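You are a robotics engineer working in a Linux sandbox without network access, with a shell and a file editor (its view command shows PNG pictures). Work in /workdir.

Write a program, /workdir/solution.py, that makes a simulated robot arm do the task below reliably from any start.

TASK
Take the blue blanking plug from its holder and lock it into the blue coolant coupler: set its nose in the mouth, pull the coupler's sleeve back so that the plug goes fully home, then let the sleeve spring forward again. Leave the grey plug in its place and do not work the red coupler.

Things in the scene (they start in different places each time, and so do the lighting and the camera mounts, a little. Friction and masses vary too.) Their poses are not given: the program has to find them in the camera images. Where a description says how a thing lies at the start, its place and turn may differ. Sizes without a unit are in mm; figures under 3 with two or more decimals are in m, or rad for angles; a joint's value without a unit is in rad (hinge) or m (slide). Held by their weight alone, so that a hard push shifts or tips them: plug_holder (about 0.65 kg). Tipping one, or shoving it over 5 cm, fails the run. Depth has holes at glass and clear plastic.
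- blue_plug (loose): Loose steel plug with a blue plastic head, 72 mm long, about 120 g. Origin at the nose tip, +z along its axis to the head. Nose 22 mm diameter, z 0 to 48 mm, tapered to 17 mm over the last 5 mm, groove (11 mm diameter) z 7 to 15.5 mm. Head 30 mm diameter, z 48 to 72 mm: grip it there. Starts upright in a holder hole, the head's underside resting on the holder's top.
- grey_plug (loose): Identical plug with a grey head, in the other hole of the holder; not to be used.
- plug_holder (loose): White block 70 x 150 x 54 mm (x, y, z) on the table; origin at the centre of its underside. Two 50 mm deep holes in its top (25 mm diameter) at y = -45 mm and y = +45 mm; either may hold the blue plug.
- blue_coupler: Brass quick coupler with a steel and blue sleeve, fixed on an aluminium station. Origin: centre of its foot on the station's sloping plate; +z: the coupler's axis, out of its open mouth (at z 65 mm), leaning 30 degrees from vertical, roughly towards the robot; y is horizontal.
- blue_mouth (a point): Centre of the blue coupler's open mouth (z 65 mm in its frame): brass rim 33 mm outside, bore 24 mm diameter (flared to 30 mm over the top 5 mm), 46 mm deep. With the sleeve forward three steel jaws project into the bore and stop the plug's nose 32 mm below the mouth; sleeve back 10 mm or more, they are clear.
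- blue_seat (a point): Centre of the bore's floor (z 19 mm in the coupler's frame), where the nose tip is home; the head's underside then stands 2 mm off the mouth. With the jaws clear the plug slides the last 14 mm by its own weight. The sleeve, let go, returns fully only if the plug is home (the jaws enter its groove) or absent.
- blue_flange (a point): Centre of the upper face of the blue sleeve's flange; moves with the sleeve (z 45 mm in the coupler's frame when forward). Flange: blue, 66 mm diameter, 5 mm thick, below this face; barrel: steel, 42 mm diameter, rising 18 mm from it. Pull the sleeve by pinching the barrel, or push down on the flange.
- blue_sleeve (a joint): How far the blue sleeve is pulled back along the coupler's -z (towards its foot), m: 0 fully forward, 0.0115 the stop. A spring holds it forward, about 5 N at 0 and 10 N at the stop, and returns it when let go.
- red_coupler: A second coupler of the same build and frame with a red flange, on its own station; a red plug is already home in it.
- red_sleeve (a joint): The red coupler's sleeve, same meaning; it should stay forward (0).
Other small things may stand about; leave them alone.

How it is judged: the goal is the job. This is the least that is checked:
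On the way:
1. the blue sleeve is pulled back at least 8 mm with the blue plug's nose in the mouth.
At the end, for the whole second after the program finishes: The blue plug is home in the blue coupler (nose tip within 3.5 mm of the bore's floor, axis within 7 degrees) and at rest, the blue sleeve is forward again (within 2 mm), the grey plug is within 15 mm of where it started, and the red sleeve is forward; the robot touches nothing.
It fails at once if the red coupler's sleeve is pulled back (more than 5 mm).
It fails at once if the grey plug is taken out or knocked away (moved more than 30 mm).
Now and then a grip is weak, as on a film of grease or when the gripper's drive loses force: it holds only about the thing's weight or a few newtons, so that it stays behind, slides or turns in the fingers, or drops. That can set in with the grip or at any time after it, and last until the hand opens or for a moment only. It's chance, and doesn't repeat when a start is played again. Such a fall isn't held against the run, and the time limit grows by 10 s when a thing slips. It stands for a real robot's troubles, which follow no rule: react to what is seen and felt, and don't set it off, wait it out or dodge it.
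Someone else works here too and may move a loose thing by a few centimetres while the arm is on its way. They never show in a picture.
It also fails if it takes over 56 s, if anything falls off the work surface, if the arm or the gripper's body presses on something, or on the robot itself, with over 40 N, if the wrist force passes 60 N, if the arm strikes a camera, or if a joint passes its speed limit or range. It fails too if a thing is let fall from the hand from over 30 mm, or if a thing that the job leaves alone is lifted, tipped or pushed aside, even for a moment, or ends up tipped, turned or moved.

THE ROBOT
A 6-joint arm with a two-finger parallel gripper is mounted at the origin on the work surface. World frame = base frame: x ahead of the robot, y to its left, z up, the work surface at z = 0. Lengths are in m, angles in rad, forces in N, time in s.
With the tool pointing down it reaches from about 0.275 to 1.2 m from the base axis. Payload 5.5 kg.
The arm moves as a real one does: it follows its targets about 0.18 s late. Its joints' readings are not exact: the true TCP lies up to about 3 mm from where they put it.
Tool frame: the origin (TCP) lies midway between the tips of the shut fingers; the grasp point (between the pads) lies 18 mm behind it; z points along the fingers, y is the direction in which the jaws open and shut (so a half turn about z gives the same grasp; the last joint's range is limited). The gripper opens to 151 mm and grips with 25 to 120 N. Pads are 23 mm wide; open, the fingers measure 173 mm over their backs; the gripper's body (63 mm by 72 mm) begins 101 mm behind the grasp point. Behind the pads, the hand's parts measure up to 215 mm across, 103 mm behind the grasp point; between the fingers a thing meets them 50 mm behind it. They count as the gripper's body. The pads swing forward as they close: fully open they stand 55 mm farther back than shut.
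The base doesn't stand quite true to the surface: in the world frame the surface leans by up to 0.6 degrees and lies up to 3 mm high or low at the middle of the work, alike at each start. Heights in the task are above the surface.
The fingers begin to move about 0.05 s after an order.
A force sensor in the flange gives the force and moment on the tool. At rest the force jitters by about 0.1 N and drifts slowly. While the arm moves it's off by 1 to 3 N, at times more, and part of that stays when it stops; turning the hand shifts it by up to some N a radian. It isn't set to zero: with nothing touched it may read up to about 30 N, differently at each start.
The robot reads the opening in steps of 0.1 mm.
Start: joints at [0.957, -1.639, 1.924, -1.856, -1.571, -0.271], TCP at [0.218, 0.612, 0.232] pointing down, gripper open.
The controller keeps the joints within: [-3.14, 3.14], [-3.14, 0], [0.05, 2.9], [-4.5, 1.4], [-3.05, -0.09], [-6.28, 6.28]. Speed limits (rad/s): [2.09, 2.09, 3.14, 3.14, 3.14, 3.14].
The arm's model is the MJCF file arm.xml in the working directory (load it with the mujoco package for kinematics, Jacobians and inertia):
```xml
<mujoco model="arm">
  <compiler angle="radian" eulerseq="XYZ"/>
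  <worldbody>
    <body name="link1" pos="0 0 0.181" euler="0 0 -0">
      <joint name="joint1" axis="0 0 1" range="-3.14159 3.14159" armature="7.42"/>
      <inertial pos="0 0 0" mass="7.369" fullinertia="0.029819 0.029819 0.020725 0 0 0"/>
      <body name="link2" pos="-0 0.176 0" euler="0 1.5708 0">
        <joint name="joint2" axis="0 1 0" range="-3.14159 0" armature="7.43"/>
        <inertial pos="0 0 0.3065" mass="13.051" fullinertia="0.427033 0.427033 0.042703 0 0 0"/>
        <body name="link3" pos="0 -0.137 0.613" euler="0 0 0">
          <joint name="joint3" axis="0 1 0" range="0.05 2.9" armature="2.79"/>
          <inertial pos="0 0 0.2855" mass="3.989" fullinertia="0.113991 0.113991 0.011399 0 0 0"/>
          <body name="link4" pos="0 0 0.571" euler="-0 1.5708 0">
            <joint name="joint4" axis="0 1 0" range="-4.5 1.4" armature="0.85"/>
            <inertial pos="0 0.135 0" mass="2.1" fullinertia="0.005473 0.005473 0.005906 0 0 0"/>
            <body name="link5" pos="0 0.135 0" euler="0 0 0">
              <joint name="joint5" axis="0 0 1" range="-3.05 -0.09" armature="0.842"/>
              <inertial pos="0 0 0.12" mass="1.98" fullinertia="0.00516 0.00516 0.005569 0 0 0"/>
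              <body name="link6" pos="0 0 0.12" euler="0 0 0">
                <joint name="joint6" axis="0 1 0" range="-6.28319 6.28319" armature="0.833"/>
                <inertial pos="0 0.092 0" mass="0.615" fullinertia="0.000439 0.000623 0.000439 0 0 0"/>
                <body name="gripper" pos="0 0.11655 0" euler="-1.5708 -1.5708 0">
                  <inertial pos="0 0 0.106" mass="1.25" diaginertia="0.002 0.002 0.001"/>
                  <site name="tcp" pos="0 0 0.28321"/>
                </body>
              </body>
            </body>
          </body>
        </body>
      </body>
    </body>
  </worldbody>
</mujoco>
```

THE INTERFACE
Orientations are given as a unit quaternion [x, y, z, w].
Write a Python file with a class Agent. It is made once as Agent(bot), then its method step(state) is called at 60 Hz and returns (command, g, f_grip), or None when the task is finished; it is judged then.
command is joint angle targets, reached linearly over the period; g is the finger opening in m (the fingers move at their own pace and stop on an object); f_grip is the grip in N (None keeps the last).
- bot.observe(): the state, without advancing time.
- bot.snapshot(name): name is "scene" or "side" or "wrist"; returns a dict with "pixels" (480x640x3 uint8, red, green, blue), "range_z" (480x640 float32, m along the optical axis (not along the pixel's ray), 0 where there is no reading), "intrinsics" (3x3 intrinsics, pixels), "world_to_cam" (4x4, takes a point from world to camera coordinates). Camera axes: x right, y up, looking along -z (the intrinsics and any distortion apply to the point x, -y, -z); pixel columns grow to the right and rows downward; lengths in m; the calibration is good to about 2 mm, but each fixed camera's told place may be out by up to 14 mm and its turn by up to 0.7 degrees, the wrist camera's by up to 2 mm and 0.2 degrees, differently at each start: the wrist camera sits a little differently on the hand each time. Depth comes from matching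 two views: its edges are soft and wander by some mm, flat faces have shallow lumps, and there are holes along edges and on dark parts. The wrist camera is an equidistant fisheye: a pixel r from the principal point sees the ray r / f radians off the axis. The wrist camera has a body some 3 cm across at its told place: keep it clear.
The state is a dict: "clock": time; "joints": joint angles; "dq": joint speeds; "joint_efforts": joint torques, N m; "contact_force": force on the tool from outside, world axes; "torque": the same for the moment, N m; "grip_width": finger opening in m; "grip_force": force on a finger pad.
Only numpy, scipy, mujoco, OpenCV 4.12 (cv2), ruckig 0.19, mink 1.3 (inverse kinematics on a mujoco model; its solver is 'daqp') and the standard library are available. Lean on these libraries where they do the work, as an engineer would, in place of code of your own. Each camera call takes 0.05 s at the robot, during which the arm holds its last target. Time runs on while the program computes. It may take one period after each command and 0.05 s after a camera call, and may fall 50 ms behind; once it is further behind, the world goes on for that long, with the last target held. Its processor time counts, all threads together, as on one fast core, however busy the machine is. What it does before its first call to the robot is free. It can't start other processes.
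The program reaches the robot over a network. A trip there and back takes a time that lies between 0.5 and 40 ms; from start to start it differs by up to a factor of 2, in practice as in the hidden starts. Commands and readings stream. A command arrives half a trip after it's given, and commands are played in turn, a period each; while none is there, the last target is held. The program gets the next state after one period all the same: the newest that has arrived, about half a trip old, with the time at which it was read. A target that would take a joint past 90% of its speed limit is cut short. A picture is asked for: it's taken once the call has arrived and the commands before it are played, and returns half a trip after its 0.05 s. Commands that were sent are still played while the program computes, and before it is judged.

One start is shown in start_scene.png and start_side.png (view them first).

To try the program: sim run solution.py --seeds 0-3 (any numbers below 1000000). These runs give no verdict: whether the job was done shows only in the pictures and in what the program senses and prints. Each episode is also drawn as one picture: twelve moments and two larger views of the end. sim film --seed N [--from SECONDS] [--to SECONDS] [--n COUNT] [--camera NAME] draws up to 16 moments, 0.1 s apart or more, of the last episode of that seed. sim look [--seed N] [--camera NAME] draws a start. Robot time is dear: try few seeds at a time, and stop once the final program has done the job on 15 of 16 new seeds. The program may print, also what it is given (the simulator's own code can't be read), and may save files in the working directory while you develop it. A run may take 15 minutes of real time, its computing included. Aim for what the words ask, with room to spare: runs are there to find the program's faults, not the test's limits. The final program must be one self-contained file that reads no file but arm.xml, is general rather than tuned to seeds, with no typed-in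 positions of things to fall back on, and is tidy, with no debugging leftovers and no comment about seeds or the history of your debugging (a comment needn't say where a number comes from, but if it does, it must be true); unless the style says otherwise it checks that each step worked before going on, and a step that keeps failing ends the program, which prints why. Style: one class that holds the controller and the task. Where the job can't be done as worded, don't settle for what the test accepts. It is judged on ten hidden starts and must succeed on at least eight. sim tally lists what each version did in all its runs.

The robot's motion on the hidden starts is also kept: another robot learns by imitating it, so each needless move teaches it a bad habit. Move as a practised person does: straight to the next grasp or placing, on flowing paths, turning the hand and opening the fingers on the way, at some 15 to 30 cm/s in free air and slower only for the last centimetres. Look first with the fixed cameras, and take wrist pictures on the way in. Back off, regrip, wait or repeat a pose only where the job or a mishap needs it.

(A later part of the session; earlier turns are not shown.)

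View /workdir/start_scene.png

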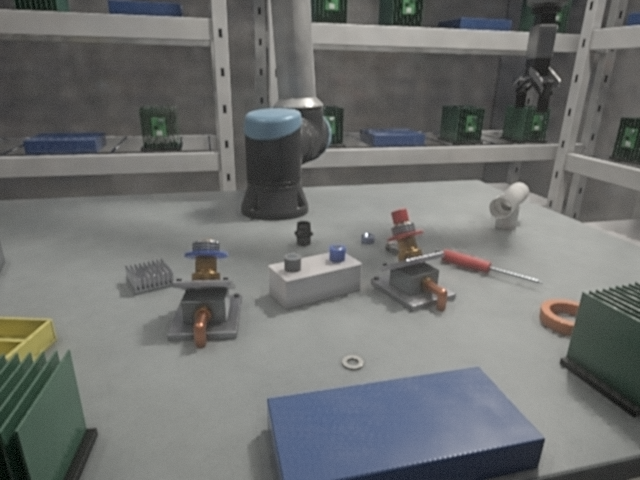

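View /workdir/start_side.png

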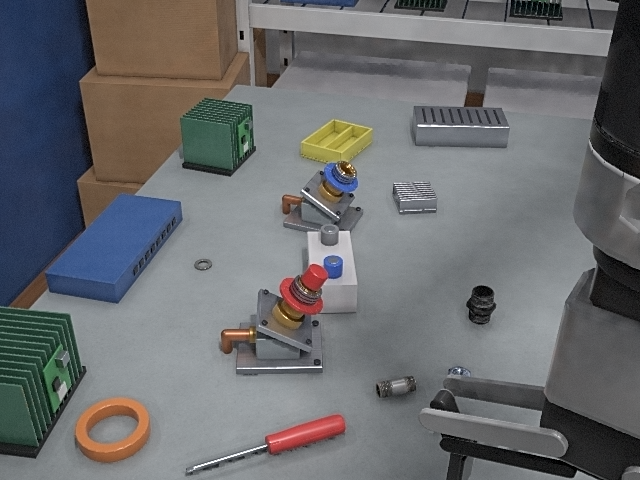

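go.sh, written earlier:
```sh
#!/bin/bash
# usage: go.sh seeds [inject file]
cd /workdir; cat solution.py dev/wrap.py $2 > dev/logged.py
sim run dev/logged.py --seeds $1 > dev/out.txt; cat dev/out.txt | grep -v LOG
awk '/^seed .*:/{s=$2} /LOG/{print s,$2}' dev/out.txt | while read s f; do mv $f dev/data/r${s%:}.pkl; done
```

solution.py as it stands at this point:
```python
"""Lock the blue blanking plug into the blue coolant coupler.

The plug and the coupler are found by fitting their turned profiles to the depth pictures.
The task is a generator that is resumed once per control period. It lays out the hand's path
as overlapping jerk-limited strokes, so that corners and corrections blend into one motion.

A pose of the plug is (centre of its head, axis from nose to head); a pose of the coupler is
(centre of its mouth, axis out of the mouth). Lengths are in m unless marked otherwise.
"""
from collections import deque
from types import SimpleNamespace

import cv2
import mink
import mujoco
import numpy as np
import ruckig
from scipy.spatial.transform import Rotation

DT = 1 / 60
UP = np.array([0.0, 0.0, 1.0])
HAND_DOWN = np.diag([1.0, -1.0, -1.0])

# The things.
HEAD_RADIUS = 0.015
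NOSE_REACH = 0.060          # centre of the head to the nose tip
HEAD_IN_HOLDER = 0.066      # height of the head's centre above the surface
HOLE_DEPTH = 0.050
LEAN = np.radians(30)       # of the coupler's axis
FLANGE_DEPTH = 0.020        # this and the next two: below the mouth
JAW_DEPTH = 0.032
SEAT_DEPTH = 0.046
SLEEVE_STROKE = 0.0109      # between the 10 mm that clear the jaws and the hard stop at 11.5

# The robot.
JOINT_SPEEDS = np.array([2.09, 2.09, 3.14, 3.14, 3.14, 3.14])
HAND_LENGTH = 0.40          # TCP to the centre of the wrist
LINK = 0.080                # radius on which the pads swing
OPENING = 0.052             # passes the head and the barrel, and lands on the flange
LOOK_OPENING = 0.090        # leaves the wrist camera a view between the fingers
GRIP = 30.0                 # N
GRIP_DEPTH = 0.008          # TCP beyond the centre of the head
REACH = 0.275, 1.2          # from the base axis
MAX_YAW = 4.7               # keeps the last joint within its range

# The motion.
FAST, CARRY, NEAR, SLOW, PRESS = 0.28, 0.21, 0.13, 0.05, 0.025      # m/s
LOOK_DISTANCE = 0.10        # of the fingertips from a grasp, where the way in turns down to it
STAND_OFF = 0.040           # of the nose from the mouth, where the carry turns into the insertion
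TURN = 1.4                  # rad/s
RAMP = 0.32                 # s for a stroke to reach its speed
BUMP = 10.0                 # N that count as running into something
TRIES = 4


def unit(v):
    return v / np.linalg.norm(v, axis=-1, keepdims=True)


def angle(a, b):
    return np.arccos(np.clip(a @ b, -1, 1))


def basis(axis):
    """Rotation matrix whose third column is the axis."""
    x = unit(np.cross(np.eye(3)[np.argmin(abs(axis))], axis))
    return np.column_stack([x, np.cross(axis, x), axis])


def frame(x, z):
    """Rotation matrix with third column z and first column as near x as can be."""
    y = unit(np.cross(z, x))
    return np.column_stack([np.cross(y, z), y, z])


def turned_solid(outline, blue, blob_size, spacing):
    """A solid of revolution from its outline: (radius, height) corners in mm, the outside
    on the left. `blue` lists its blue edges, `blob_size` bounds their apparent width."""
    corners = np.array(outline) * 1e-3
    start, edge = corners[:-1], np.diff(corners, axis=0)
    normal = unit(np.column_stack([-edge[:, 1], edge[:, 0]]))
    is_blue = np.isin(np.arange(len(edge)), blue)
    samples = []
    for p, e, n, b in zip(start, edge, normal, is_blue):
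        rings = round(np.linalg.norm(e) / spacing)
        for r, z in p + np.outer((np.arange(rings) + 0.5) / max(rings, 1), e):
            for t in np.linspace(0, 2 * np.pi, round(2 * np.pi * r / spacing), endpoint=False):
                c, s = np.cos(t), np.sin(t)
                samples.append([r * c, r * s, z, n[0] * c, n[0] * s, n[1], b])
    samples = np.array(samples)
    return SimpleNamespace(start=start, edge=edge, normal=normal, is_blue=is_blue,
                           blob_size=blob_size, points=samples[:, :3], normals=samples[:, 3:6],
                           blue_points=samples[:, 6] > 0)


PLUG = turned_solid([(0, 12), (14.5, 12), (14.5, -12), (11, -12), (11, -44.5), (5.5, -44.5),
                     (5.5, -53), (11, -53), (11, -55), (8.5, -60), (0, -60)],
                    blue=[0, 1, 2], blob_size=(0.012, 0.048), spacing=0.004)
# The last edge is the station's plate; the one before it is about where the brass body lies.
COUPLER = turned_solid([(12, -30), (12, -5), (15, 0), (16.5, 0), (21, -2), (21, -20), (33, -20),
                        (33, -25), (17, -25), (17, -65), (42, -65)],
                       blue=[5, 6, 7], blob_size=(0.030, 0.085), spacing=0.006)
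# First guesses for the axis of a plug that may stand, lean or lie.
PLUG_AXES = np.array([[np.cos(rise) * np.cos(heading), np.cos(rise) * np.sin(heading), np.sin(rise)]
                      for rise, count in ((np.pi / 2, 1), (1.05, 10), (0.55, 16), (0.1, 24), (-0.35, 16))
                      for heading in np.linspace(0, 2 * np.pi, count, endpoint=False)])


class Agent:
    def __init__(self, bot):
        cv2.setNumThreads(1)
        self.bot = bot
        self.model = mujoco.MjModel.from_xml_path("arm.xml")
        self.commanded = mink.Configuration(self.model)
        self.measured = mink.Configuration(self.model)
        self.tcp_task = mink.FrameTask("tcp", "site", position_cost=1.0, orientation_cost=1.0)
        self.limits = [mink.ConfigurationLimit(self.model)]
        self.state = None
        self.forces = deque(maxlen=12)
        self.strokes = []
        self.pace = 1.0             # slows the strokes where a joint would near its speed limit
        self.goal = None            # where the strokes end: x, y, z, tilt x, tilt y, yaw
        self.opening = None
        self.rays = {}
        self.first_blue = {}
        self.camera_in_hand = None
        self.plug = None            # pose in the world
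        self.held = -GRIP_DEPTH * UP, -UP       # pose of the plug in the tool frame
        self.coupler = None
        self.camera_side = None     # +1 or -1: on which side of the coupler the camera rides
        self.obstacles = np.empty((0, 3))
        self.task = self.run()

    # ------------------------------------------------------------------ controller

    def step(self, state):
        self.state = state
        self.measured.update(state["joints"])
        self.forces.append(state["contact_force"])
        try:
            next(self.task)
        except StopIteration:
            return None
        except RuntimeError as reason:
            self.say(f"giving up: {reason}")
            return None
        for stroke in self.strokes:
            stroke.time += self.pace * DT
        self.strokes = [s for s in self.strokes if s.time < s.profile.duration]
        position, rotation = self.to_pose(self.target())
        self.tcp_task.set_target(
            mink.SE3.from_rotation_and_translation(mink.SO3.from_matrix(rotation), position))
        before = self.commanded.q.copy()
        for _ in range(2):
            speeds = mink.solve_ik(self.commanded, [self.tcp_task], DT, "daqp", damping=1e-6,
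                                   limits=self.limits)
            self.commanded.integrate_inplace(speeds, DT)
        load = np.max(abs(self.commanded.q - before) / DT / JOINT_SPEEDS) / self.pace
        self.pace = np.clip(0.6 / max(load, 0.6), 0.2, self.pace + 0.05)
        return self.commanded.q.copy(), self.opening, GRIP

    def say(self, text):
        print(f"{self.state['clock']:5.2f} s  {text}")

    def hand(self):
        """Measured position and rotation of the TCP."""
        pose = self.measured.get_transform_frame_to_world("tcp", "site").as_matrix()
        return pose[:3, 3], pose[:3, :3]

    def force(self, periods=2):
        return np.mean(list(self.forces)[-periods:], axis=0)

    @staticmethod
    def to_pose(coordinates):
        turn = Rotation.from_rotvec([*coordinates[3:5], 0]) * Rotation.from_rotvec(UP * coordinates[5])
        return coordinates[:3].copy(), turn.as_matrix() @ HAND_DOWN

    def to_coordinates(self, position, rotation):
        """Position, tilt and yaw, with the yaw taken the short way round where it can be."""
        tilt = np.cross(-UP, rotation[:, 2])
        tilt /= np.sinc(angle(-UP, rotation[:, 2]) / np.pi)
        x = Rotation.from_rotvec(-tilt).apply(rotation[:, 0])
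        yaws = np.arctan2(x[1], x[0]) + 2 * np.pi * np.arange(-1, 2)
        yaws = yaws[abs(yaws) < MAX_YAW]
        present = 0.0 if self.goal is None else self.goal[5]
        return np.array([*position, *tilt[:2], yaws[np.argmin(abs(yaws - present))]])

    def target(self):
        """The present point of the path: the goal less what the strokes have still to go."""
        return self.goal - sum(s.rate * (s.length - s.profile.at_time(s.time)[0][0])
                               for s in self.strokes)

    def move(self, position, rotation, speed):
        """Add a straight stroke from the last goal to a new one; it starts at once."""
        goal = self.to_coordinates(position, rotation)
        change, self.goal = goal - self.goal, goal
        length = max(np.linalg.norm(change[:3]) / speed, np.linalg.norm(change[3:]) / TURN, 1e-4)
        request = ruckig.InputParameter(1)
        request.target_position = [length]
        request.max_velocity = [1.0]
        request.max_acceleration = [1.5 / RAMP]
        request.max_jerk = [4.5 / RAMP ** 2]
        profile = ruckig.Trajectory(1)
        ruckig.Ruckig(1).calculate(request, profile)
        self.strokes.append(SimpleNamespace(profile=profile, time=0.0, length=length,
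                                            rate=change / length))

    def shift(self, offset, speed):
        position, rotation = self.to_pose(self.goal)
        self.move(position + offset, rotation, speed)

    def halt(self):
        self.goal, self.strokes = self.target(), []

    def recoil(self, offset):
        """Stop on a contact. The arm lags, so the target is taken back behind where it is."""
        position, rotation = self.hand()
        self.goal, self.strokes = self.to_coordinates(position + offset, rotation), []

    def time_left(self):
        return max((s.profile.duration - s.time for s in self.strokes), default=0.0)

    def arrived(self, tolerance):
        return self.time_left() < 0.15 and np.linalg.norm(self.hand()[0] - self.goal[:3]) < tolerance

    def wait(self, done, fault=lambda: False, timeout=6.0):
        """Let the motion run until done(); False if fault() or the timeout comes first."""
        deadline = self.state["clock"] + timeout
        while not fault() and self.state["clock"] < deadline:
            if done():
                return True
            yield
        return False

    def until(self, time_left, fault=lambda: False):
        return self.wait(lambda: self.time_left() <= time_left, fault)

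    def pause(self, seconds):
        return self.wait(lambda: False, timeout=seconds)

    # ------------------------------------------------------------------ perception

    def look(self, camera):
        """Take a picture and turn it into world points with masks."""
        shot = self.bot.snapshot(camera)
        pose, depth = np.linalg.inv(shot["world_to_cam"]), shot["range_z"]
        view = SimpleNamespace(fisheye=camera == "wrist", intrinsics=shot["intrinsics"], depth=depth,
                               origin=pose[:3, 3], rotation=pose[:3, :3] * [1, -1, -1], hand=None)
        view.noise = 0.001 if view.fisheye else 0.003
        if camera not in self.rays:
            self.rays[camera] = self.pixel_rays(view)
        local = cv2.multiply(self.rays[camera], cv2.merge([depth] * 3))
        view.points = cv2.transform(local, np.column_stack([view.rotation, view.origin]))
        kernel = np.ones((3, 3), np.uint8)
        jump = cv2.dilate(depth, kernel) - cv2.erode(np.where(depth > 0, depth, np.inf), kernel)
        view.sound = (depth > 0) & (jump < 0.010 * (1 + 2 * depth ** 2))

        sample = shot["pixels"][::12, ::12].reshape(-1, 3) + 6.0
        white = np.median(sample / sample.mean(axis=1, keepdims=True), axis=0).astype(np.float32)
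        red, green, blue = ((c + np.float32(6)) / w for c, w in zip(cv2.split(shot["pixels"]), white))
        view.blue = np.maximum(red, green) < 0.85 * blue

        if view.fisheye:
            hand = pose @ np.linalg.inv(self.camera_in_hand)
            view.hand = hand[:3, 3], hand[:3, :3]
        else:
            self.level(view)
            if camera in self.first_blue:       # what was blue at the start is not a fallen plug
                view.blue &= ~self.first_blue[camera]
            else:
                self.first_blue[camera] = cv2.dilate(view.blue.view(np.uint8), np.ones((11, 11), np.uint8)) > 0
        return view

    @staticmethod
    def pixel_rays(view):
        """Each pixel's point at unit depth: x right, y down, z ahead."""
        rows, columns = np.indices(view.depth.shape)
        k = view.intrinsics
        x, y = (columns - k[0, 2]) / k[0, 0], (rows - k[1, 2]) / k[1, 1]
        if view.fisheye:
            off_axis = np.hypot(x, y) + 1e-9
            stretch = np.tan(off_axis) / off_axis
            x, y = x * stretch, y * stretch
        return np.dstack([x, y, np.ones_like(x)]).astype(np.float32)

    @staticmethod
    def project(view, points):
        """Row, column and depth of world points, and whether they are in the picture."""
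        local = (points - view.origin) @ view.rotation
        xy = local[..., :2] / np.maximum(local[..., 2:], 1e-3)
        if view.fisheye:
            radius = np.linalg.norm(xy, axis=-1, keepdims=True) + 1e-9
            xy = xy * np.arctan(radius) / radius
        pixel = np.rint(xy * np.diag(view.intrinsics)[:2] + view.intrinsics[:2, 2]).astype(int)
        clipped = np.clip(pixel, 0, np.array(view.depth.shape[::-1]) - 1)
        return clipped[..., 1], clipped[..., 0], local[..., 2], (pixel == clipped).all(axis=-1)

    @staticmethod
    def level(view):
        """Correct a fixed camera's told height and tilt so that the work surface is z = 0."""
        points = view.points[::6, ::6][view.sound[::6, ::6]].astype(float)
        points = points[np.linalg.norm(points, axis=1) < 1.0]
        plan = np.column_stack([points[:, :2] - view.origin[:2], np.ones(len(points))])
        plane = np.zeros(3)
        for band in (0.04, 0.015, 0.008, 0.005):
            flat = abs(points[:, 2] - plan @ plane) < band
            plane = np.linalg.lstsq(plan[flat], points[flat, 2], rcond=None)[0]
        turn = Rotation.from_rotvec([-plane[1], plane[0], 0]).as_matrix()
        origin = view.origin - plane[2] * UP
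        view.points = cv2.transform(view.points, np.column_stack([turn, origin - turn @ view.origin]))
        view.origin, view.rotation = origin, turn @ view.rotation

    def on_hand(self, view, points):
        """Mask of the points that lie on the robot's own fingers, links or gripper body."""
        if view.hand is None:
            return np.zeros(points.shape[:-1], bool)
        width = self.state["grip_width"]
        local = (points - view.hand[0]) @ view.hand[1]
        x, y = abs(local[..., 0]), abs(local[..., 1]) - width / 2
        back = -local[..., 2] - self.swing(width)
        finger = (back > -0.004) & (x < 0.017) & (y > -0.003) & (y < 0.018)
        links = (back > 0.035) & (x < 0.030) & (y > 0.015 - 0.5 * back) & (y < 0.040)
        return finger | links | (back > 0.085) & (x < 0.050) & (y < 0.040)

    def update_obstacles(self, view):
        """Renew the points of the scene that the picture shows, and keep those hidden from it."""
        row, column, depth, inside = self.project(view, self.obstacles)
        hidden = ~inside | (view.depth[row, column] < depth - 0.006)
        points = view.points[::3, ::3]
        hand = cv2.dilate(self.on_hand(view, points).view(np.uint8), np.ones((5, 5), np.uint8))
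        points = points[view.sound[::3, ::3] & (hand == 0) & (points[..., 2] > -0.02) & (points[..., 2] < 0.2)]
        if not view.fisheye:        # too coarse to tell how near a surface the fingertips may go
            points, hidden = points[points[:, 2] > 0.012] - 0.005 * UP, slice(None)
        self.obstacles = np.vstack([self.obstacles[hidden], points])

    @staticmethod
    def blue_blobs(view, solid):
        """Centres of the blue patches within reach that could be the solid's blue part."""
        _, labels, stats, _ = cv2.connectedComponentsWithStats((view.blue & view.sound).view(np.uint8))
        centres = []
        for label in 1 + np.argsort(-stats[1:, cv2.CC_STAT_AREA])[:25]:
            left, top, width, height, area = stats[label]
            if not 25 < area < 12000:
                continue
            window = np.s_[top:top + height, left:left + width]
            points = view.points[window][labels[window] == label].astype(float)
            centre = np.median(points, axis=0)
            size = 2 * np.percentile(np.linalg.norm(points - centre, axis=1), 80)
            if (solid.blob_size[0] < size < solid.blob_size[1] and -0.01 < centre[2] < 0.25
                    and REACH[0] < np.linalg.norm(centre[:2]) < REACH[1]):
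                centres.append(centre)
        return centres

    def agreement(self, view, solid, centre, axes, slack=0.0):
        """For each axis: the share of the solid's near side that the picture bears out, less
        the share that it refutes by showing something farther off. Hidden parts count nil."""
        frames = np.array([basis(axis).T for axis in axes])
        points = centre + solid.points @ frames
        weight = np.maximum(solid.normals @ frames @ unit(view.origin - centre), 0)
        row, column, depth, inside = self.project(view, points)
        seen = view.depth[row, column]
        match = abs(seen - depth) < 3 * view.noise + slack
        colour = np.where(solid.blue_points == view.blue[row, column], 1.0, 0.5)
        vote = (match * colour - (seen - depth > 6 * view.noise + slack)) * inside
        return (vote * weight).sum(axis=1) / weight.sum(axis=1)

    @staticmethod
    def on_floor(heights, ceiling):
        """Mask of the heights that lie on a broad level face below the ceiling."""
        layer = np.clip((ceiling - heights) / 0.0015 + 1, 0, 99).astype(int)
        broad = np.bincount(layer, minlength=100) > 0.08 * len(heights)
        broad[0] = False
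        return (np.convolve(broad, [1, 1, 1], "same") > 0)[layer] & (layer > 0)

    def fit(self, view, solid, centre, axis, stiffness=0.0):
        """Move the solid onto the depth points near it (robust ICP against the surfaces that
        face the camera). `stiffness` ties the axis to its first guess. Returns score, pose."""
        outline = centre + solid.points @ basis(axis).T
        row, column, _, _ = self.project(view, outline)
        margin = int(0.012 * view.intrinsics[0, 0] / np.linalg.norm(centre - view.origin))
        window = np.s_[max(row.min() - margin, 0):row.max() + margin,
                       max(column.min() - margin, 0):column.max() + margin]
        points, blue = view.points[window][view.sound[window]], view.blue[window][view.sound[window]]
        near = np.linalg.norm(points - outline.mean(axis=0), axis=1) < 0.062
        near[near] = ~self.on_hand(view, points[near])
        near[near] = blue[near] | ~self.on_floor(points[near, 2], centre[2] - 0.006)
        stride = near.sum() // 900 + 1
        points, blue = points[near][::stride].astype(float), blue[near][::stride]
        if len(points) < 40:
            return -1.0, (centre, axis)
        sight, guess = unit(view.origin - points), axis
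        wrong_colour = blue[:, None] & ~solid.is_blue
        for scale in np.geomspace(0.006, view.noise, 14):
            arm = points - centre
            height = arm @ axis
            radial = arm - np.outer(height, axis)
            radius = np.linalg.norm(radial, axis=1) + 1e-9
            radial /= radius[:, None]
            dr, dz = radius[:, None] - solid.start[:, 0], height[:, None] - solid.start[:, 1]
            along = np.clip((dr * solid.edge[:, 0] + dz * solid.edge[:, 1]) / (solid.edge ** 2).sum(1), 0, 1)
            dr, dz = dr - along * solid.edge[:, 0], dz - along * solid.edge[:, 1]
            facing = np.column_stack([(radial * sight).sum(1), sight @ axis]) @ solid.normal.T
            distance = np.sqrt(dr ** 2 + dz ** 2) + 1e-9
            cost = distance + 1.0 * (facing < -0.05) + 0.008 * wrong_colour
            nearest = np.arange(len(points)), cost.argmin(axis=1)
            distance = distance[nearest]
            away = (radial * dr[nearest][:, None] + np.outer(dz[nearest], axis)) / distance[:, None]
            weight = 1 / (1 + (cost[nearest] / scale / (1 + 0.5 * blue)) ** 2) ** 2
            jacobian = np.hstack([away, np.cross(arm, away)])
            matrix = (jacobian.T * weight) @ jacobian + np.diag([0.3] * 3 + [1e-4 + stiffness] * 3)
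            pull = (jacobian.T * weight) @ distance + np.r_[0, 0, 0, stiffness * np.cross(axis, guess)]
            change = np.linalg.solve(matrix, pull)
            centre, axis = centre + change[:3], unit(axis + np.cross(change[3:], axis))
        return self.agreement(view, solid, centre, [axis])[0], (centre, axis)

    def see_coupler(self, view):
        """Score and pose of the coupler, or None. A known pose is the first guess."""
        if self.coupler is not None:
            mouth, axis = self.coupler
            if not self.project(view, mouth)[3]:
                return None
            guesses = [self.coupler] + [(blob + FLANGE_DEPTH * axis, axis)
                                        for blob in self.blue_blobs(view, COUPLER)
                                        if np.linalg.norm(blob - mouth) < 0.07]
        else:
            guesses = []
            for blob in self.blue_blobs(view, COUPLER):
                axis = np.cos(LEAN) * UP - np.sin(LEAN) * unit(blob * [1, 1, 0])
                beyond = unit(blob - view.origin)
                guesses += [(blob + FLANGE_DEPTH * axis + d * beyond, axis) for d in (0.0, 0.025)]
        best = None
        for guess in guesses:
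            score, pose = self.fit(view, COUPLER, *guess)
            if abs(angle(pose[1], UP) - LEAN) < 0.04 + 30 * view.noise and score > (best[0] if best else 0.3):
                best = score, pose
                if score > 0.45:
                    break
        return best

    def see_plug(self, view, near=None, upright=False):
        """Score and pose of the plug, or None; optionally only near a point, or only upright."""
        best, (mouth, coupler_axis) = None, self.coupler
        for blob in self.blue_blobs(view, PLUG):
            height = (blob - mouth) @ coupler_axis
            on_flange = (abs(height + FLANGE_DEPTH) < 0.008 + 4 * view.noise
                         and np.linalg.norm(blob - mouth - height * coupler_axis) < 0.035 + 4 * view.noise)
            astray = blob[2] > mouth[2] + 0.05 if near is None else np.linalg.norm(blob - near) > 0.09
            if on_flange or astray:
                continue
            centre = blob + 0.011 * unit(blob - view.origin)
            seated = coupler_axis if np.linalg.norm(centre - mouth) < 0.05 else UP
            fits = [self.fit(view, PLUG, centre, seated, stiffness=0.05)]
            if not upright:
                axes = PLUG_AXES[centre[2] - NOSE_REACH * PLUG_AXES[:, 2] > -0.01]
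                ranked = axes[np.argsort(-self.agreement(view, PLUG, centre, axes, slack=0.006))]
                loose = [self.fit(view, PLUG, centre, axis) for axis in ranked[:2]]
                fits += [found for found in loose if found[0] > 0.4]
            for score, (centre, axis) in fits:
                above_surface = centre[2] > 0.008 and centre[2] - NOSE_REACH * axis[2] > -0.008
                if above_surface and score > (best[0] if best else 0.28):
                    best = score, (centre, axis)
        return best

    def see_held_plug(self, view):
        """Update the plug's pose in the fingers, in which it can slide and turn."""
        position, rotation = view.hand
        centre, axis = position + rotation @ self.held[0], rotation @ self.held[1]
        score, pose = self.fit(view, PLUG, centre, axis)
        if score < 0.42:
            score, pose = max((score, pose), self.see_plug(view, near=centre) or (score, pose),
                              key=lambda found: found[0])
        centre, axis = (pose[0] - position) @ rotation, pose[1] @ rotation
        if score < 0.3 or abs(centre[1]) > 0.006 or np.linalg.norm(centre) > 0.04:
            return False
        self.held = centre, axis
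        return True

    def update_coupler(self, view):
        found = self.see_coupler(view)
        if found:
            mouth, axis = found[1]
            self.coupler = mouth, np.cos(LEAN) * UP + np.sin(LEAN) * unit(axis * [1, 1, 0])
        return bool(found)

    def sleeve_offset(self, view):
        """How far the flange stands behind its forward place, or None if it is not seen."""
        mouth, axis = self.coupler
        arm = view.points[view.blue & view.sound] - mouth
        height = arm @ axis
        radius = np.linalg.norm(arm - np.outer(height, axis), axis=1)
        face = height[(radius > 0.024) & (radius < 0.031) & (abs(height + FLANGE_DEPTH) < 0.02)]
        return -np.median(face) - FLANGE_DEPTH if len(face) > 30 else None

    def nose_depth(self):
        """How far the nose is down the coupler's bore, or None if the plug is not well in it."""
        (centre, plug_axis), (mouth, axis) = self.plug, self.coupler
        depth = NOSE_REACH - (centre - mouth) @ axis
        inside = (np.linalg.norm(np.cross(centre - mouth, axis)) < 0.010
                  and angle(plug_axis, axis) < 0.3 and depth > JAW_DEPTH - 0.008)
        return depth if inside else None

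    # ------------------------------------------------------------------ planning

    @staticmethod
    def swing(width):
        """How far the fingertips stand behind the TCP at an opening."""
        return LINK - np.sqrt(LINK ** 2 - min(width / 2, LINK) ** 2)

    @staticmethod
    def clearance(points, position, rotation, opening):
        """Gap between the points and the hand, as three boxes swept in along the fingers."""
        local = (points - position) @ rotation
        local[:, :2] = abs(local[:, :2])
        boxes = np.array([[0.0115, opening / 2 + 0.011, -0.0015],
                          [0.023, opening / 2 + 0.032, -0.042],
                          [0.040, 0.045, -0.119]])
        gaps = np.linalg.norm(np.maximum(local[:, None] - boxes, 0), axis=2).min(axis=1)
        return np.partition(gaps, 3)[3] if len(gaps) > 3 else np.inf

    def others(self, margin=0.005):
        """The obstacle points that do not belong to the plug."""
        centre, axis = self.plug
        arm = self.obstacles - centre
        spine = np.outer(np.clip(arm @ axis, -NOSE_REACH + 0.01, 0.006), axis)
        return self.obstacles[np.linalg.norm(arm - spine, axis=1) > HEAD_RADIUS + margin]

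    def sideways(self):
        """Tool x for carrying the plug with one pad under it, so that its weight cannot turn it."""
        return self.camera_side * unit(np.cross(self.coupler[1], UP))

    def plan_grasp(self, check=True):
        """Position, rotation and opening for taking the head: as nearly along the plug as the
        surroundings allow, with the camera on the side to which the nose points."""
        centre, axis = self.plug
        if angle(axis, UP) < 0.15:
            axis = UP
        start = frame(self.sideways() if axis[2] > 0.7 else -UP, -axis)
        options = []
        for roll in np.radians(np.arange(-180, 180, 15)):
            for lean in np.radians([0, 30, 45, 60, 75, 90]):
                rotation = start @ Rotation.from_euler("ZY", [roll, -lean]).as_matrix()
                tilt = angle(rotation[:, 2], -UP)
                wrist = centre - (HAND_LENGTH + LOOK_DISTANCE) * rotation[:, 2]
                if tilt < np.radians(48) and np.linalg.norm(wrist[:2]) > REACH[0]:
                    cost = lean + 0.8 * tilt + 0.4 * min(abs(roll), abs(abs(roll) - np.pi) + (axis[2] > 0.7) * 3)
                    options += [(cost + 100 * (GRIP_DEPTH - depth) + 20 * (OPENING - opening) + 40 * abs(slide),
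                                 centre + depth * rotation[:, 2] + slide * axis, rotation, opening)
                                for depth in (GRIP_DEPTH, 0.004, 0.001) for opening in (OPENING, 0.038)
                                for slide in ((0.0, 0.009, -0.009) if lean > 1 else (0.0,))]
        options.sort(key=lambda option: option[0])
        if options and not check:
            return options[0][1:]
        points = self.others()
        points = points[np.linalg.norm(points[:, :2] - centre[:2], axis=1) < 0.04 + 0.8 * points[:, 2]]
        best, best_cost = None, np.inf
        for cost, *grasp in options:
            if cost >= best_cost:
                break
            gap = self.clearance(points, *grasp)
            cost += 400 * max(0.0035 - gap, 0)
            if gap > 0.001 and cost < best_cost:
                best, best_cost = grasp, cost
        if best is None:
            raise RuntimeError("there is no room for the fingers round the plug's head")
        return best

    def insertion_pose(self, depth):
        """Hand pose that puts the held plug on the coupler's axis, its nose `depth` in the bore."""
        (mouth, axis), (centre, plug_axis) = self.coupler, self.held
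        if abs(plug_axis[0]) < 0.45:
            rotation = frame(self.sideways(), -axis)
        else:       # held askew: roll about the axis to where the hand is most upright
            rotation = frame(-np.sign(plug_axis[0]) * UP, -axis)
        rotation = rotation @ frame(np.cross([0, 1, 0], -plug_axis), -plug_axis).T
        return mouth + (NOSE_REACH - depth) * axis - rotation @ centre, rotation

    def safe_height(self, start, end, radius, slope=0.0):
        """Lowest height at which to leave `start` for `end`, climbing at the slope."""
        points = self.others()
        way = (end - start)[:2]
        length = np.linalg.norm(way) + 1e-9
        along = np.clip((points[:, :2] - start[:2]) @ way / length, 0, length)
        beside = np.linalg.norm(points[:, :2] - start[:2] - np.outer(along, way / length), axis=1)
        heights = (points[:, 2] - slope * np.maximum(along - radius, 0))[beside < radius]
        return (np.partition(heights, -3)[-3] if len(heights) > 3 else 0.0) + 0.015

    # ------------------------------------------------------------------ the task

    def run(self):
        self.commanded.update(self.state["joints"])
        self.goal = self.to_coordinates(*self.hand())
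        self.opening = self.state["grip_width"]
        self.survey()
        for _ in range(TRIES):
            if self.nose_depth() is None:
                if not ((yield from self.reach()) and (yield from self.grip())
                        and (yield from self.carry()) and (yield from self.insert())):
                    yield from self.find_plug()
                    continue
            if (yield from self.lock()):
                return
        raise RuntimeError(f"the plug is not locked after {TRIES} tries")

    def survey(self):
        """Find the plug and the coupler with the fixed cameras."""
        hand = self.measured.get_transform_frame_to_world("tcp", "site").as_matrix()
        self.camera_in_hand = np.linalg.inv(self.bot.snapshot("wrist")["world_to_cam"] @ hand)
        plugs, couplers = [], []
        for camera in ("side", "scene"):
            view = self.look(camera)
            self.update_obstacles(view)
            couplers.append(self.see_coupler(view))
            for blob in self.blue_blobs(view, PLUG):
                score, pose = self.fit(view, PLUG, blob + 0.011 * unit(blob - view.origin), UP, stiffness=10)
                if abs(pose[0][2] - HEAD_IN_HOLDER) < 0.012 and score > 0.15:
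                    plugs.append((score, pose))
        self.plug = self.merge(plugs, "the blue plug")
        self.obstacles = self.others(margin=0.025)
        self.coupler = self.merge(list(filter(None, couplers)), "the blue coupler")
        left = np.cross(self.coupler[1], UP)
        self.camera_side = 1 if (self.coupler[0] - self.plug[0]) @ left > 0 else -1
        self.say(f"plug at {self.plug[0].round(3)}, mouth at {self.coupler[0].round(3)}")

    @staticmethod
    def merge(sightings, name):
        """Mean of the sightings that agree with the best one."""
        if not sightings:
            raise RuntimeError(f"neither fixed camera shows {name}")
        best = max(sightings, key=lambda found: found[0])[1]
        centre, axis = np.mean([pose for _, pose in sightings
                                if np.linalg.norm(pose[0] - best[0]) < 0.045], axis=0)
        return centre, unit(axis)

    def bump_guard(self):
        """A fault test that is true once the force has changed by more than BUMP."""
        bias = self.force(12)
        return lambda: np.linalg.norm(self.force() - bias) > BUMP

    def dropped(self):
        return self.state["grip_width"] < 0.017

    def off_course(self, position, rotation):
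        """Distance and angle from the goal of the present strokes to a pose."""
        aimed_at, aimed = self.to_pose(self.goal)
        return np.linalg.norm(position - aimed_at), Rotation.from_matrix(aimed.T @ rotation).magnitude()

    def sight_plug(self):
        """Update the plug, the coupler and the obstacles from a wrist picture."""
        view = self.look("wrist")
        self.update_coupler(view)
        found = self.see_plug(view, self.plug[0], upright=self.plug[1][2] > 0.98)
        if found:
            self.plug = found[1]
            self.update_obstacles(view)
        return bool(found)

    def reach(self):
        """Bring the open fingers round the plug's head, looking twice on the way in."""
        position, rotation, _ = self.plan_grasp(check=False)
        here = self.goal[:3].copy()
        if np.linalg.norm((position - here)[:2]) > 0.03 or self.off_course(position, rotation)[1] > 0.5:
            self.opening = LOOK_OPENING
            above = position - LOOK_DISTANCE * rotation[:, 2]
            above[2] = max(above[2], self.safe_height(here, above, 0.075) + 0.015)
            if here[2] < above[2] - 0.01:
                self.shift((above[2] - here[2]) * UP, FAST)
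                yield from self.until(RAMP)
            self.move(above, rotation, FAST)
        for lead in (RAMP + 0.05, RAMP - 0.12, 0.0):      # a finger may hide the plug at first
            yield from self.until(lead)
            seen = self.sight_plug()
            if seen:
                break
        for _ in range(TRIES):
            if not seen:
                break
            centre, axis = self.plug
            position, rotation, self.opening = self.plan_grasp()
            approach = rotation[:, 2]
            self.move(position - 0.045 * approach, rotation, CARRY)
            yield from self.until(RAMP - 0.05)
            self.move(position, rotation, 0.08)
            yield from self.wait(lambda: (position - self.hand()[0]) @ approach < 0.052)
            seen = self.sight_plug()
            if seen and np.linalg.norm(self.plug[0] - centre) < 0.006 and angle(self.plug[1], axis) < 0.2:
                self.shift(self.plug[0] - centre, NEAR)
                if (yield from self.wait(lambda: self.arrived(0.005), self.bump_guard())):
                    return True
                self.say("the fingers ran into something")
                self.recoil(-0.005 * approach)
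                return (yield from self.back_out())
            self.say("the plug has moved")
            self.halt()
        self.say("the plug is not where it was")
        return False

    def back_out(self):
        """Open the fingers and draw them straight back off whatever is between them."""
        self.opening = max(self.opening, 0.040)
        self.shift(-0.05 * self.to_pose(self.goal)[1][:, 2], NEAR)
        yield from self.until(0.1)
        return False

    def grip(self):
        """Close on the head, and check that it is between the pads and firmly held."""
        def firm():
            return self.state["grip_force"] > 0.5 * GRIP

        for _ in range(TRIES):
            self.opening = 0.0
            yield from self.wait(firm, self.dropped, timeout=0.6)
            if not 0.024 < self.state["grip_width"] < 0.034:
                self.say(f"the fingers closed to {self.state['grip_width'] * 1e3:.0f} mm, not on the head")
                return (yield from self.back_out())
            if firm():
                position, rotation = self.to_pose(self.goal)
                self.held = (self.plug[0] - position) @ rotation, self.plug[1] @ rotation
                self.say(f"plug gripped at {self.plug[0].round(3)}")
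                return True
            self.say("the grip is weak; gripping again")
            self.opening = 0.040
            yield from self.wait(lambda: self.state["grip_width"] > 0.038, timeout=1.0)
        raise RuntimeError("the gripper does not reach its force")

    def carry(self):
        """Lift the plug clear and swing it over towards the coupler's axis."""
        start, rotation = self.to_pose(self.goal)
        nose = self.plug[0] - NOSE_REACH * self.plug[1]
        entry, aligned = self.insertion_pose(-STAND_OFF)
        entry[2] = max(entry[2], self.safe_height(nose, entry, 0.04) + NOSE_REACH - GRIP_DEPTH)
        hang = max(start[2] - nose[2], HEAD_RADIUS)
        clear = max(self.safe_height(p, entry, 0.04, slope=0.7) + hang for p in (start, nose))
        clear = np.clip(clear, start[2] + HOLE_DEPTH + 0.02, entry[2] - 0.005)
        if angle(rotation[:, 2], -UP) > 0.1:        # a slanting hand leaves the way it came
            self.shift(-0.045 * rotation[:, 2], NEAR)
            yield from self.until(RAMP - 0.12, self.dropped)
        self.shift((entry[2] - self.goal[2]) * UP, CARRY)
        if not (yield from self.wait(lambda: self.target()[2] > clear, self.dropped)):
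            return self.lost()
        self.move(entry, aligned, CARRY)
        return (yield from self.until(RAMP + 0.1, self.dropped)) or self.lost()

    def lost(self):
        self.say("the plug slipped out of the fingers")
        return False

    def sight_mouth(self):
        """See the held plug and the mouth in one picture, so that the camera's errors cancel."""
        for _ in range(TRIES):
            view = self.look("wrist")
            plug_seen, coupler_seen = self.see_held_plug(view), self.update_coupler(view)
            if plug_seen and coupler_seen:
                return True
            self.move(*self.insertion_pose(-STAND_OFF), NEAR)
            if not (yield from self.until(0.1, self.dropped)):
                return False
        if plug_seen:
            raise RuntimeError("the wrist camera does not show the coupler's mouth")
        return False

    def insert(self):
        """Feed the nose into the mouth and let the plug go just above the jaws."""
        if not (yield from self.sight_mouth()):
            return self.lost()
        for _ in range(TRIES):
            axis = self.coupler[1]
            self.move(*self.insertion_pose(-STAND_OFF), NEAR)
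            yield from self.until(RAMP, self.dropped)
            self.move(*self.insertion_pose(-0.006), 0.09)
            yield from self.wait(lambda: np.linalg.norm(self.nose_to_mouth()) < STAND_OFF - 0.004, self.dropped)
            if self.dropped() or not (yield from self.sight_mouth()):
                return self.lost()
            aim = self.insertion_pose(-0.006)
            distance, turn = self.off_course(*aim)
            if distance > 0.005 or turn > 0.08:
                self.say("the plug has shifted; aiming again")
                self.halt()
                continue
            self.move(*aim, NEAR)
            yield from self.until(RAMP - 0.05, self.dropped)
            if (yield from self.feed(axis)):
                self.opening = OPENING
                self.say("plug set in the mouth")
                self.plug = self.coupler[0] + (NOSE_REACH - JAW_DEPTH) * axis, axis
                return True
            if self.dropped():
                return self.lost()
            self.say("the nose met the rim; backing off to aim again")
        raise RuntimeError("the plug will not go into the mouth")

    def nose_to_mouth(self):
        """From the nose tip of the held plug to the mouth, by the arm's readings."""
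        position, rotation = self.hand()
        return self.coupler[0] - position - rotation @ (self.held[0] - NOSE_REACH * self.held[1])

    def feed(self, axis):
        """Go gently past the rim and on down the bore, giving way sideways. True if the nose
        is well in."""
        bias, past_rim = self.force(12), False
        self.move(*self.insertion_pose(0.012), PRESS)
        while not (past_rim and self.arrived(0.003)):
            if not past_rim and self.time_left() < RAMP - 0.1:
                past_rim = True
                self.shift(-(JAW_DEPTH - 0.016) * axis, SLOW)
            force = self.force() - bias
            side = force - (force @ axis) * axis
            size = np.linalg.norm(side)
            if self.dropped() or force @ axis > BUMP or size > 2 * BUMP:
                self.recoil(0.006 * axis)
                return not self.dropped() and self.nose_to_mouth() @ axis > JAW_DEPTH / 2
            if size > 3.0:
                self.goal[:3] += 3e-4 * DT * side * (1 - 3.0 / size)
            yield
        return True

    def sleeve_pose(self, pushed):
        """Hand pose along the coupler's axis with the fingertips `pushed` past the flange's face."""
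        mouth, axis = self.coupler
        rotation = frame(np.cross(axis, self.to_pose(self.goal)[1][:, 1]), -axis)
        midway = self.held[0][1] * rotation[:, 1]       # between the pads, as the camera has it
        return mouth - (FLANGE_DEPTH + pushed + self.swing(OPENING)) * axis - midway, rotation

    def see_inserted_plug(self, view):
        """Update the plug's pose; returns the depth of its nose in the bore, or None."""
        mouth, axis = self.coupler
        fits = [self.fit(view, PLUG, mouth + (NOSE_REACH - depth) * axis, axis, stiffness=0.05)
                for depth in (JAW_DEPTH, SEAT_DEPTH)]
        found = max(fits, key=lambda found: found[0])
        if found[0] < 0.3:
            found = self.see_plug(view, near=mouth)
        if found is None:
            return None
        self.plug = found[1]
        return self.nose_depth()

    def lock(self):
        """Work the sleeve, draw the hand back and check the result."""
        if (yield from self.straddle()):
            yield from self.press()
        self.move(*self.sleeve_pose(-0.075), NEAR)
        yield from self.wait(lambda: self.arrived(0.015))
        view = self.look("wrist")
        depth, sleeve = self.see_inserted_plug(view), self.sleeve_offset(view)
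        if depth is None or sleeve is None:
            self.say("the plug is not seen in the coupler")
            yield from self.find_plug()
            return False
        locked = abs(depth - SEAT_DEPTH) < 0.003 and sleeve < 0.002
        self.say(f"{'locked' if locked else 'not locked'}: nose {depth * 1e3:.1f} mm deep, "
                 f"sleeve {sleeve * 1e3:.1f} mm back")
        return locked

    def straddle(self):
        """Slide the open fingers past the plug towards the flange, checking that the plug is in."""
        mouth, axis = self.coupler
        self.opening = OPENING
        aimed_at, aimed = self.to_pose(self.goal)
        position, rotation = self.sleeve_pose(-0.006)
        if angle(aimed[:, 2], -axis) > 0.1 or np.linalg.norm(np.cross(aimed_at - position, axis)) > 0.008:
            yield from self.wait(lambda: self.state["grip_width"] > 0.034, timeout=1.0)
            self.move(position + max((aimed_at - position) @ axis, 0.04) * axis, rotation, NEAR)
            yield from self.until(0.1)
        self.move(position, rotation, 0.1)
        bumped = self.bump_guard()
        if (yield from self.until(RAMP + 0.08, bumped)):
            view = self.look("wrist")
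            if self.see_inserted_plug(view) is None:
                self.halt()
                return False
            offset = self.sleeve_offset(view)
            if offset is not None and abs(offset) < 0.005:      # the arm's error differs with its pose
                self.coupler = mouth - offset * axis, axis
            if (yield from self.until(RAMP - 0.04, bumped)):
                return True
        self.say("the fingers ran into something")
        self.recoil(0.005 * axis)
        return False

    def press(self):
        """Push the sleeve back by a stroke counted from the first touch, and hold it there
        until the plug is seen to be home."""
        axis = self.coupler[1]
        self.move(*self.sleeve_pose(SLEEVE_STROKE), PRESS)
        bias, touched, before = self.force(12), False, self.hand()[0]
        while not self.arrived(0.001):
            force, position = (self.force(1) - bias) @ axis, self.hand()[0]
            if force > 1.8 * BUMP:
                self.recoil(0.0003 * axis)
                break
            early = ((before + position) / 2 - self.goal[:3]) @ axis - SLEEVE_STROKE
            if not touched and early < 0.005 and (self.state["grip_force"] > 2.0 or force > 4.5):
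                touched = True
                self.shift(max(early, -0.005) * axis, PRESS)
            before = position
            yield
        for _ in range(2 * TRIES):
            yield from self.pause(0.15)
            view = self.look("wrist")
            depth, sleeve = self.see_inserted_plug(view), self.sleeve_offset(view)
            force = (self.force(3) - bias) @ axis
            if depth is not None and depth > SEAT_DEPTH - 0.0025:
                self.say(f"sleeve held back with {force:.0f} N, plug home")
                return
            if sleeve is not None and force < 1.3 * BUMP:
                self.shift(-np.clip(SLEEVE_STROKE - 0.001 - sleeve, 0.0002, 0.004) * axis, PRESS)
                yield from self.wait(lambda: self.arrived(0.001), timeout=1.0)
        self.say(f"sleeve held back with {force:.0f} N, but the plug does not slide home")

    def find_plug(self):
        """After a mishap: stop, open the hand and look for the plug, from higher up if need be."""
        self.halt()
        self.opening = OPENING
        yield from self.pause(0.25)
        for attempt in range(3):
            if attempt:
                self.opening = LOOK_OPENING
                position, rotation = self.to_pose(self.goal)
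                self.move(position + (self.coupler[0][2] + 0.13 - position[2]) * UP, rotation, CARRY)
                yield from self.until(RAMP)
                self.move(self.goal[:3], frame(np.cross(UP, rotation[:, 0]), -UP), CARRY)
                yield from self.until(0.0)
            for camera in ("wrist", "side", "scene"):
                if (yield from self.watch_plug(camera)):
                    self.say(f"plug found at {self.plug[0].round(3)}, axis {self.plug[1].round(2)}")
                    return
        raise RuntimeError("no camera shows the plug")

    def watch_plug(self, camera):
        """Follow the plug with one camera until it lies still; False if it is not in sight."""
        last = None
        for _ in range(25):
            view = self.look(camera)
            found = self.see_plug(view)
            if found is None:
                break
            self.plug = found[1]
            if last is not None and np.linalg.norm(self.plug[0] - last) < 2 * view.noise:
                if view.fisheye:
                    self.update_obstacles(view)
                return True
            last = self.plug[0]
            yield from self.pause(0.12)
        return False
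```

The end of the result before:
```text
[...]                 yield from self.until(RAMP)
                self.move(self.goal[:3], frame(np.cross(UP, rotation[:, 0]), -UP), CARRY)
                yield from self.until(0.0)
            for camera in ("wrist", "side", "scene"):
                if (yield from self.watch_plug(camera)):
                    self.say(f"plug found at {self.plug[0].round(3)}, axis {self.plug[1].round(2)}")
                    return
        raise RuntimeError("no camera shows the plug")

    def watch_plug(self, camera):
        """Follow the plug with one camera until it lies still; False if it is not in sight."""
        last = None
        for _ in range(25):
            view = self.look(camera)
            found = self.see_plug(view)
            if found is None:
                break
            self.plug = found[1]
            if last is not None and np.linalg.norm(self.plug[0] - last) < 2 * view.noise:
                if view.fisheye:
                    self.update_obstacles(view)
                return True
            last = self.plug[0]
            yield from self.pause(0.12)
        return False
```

```bash
cd /workdir; python - <<'E'
s=open("solution.py").read()
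def rep(a,b):
    global s
    assert s.count(a)==1,(s.count(a),a); s=s.replace(a,b)
rep("""            self.say("the plug has moved")
            self.halt()
""","""            self.say("the plug has moved")
            self.halt()
            if self.plug[0][2] < HEAD_IN_HOLDER - 0.012:        # too low to follow it sideways
                return (yield from self.back_out())
""")
rep("TRIES = 4","TRIES = 5")
rep("""        self.rays = {}
        self.first_blue = {}
""","""        self.rays = {}              # per camera
        self.first_blue = {}        # per fixed camera: the blue pixels of its first picture
""")
open("solution.py","w").write(s)
E
cat > dev/drop2.py <<'E'
_B=Agent
class Agent(_B):
    t0=None
    def inject(s,r):
        t=s.state["clock"]; u=abs(s.log[0][0]["contact_force"][0])*7.3%1 if s.log else 0
        if s.t0 is None and s.opening==0 and s.state["grip_force"]>15:
            if u<.5 and s.hand()[0][2]>0.10+0.08*u or u>=.5 and s.nose_to_mouth()@s.coupler[1]>-0.006+0.03*(u-.5) and np.linalg.norm(s.nose_to_mouth())<.02:
                s.t0=t; print("drop",t,u)
        if s.t0 is not None and t<s.t0+0.16: return r[0],0.034,r[2]
        return r
E
dev/go.sh 33,31 dev/faults.py | grep -v "coupler \|inserted\|   plug\|held True"; dev/go.sh 40-45 dev/drop2.py | grep -v "coupler \|inserted"
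```

```text
seed 33: ran (14.31 s)
  peaks (forces smoothed over 0.04 s; joint_speed as a share of its limit): {'wrist_N': 28.03, 'joint_speed': 0.35}
  printed:
     0.00 s  plug at [0.413 0.041 0.066], mouth at [ 0.518 -0.256  0.116]
    u 0.5983170539994971 [ 0.27320095 -0.96195698  0.        ]
     3.12 s  the plug has moved
     4.59 s  plug gripped at [0.417 0.039 0.065]
    err 0.008581487593994467
    err 0.008581487593994467
     7.69 s  the nose met the rim; backing off to aim again
     7.99 s  the plug has shifted; aiming again
    10.19 s  plug set in the mouth
    11.97 s  sleeve held back with 9 N, plug home
    12.94 s  locked: nose 45.9 mm deep, sleeve -0.1 mm back
seed 31: ran (12.44 s)
  peaks (forces smoothed over 0.04 s; joint_speed as a share of its limit): {'wrist_N': 13.09, 'joint_speed': 0.37}
  printed:
     0.00 s  plug at [ 0.445 -0.065  0.064], mouth at [ 0.56  -0.216  0.116]
    u 0.13285574996959326 [-0.80293681  0.59606415  0.        ]
     3.33 s  the plug has moved
     5.00 s  plug gripped at [ 0.448 -0.063  0.065]
    err 0.003461413249665526
    err 0.003461413249665526
     8.35 s  plug set in the mouth
    10.12 s  sleeve held back with 8 N, plug home
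    11.08 s  locked: nose 45.4 mm deep, sleeve -0.2 mm back
seed 31 drawn, picture: /workdir/pics/film_46_31.png
seed 33 drawn, picture: /workdir/pics/film_46_33.png
2 run
seed 40: ran (11.82 s)
  peaks (forces smoothed over 0.04 s; joint_speed as a share of its limit): {'wrist_N': 16.29, 'joint_speed': 0.33}
  printed:
     0.00 s  plug at [ 0.461 -0.033  0.066], mouth at [ 0.547 -0.213  0.115]
     2.62 s     plug 0.51 [466.5 -38.9  63.3] [0.    0.001 1.   ]
     3.33 s     plug 0.53 [464.8 -37.7  62.9] [-0.    -0.001  1.   ]
     4.22 s  plug gripped at [ 0.465 -0.038  0.063]
     5.45 s     held True 0.50 [-0.5 -0.9 -7.2] [-0.005  0.007 -1.   ]
     6.00 s     held True 0.53 [-0.4 -0.7 -7.1] [-0.001  0.001 -1.   ]
    drop 6.7333 0.7227543485776025
     7.10 s  the plug slipped out of the fingers
     7.35 s     plug 0.56 [ 537.4 -210.5  135.6] [-0.525  0.217  0.823]
     7.47 s     plug 0.56 [ 537.3 -210.4  135.5] [-0.511  0.234  0.827]
     7.47 s  plug found at [ 0.537 -0.21   0.136], axis [-0.51  0.23  0.83]
     9.48 s  sleeve held back with 10 N, plug home
    10.45 s  locked: nose 45.6 mm deep, sleeve -0.1 mm back
seed 41: ran (17.65 s)
  peaks (forces smoothed over 0.04 s; joint_speed as a share of its limit): {'wrist_N': 12.81, 'joint_speed': 0.43}
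  printed:
     0.00 s  plug at [ 0.507 -0.007  0.064], mouth at [0.584 0.178 0.115]
     2.60 s     plug 0.50 [513.6  -7.6  68.5] [-0.001 -0.     1.   ]
     3.27 s     plug 0.50 [513.4  -7.9  67.4] [-0.001  0.     1.   ]
     4.14 s  plug gripped at [ 0.513 -0.008  0.067]
    drop 4.7083 0.08071895806346063
     5.06 s  the plug slipped out of the fingers
     5.31 s     plug None
     5.31 s     plug None
     5.31 s     plug None
     7.21 s     plug 0.50 [510.4 -10.6  68. ] [0.001 0.    1.   ]
     7.34 s     plug 0.50 [511.1 -10.1  68.1] [-0.001 -0.     1.   ]
     7.34 s  plug found at [ 0.511 -0.01   0.068], axis [-0. -0.  1.]
     8.50 s     plug 0.51 [512.2  -9.6  67.9] [ 0.    -0.003  1.   ]
     9.20 s     plug 0.52 [513.1  -9.1  67.4] [ 0.001 -0.003  1.   ]
    10.07 s  plug gripped at [ 0.513 -0.009  0.067]
    11.33 s     held True 0.55 [ 0.6  1.3 -7. ] [ 0.011 -0.016 -1.   ]
    11.87 s     held True 0.51 [ 0.6  1.4 -7. ] [ 0.012 -0.019 -1.   ]
    13.46 s  plug set in the mouth
    15.30 s  sleeve held back with 8 N, plug home
    16.28 s  locked: nose 45.8 mm deep, sleeve -0.2 mm back
seed 42: ran (18.31 s)
  peaks (forces smoothed over 0.04 s; joint_speed as a share of its limit): {'wrist_N': 10.85, 'joint_speed': 0.52}
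  printed:
     0.00 s  plug at [0.425 0.106 0.065], mouth at [0.616 0.088 0.115]
     2.11 s     plug 0.54 [421.8 102.7  67.3] [-0.002  0.001  1.   ]
     2.78 s     plug 0.55 [421.7 102.   66.2] [-0.     0.001  1.   ]
     3.64 s  plug gripped at [0.422 0.102 0.066]
    drop 4.2917 0.29112949035943814
     4.64 s  the plug slipped out of the fingers
     4.89 s     plug 0.72 [361.9  93.3  65.2] [-0.999 -0.036 -0.008]
     5.02 s     plug 0.73 [362.2  89.2  65.2] [-0.999 -0.045 -0.009]
     5.14 s     plug 0.71 [361.7  85.5  63.3] [-0.996 -0.049 -0.069]
     5.27 s     plug None
     5.27 s     plug 0.53 [365.1  81.3  18.8] [-0.602 -0.743 -0.293]
     5.41 s     plug 0.62 [361.   74.4  18.1] [-0.362  0.529 -0.768]
     5.54 s     plug 0.77 [356.3  55.   14.8] [-0.526  0.849  0.059]
     5.67 s     plug 0.79 [350.1  40.7  14. ] [-0.548  0.83   0.108]
     5.81 s     plug 0.81 [343.5  36.2  16.2] [-0.574  0.807  0.14 ]
     5.94 s     plug 0.83 [336.6  31.4  16.1] [-0.613  0.781  0.117]
     6.08 s     plug 0.85 [332.5  26.2  15.8] [-0.669  0.728  0.152]
     6.21 s     plug 0.88 [330.7  24.3  15.7] [-0.694  0.702  0.16 ]
     6.21 s  plug found at [0.331 0.024 0.016], axis [-0.69  0.7   0.16]
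     6.94 s     plug 0.87 [330.8  23.   16.6] [-0.669  0.736  0.104]
     7.64 s     plug 0.87 [330.2  23.5  15.7] [-0.673  0.734  0.098]
     8.52 s  plug gripped at [0.33  0.023 0.016]
    10.28 s     held True 0.72 [-0.3 -0.  -6.7] [-1.     0.011  0.004]
    10.66 s     held True 0.75 [-0.4  0.  -6.8] [-1.     0.012  0.002]
    10.73 s     held True 0.74 [-0.4  0.1 -6.7] [-1.     0.01   0.004]
    11.14 s     held True 0.78 [-0.3  0.1 -6.9] [-1.     0.013  0.001]
    12.75 s  plug set in the mouth
    15.99 s  sleeve held back with 9 N, plug home
    16.95 s  locked: nose 45.9 mm deep, sleeve -0.2 mm back
seed 43: stopped at 6.88 s: the force at the wrist passed 60 N (6.88 s)
  peaks (forces smoothed over 0.04 s; joint_speed as a share of its limit): {'wrist_N': 60.78, 'joint_speed': 0.29}
  printed:
     0.00 s  plug at [0.481 0.083 0.066], mouth at [0.643 0.017 0.117]
     2.27 s     plug 0.55 [492.   79.   66.9] [-0.    -0.002  1.   ]
     2.97 s     plug 0.54 [490.8  79.9  66. ] [0.    0.003 1.   ]
     3.85 s  plug gripped at [0.491 0.08  0.066]
     4.93 s     held True 0.53 [-0.6  1.  -7. ] [ 0.005 -0.004 -1.   ]
     5.48 s     held True 0.52 [-0.5  0.7 -7. ] [ 0.002 -0.005 -1.   ]
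    drop 6.45 0.9101037036145279
     6.82 s  the plug slipped out of the fingers
seed 44: ran (11.08 s)
  peaks (forces smoothed over 0.04 s; joint_speed as a share of its limit): {'wrist_N': 11.54, 'joint_speed': 0.31}
  printed:
     0.00 s  plug at [0.386 0.18  0.066], mouth at [0.599 0.167 0.116]
     1.90 s     plug 0.47 [389.8 185.8  66.6] [-0.002 -0.003  1.   ]
     2.58 s     plug 0.50 [390.6 185.8  66.4] [-0.001  0.     1.   ]
     3.47 s  plug gripped at [0.391 0.186 0.066]
     4.70 s     held True 0.53 [-0.5 -0.2 -7.2] [ 0.     0.001 -1.   ]
     5.25 s     held True 0.55 [-0.3 -0.1 -7.2] [ 0.002  0.004 -1.   ]
    drop 5.8833 0.6373534884667791
     6.23 s  the plug slipped out of the fingers
     6.48 s     plug 0.52 [587.7 164.5 139.3] [-0.49  -0.133  0.862]
     6.61 s     plug 0.52 [587.7 164.4 139.2] [-0.49  -0.132  0.862]
     6.61 s  plug found at [0.588 0.164 0.139], axis [-0.49 -0.13  0.86]
     8.73 s  sleeve held back with 8 N, plug home
     9.72 s  locked: nose 45.7 mm deep, sleeve -0.1 mm back
seed 45: ran (15.35 s)
  peaks (forces smoothed over 0.04 s; joint_speed as a share of its limit): {'wrist_N': 10.24, 'joint_speed': 0.31}
  printed:
     0.00 s  plug at [ 0.524 -0.096  0.065], mouth at [0.662 0.058 0.115]
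     2.92 s     plug 0.49 [ 528.  -102.7   65.7] [-0.001 -0.     1.   ]
     3.60 s     plug 0.53 [ 528.  -101.4   64.8] [0. 0. 1.]
     4.48 s  plug gripped at [ 0.528 -0.101  0.065]
    drop 5.0833 0.11165676514980305
     5.43 s  the plug slipped out of the fingers
     5.68 s     plug 0.35 [ 527.1 -103.1   65.3] [-0.004 -0.003  1.   ]
     5.82 s     plug 0.34 [ 527.2 -103.4   65.5] [-0.001  0.003  1.   ]
     5.82 s  plug found at [ 0.527 -0.103  0.065], axis [-0.  0.  1.]
     6.12 s     plug None
     6.35 s     plug 0.55 [ 526.7 -103.    65.1] [-0.003 -0.001  1.   ]
     7.03 s     plug 0.52 [ 527.  -102.6   64.8] [-0.001  0.     1.   ]
     7.91 s  plug gripped at [ 0.527 -0.103  0.065]
     9.12 s     held True 0.55 [-0.4  0.7 -7.1] [-0.009 -0.002 -1.   ]
     9.68 s     held True 0.56 [-0.5  1.  -7.1] [ 0.005 -0.007 -1.   ]
    11.25 s  plug set in the mouth
    13.02 s  sleeve held back with 9 N, plug home
    13.98 s  locked: nose 45.6 mm deep, sleeve -0.1 mm back
seed 40 drawn, picture: /workdir/pics/film_52_40.png
seed 41 drawn, picture: /workdir/pics/film_52_41.png
seed 42 drawn, picture: /workdir/pics/film_52_42.png
seed 43 drawn, picture: /workdir/pics/film_52_43.png
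seed 44 drawn, picture: /workdir/pics/film_52_44.png
seed 45 drawn, picture: /workdir/pics/film_52_45.png
6 run
```

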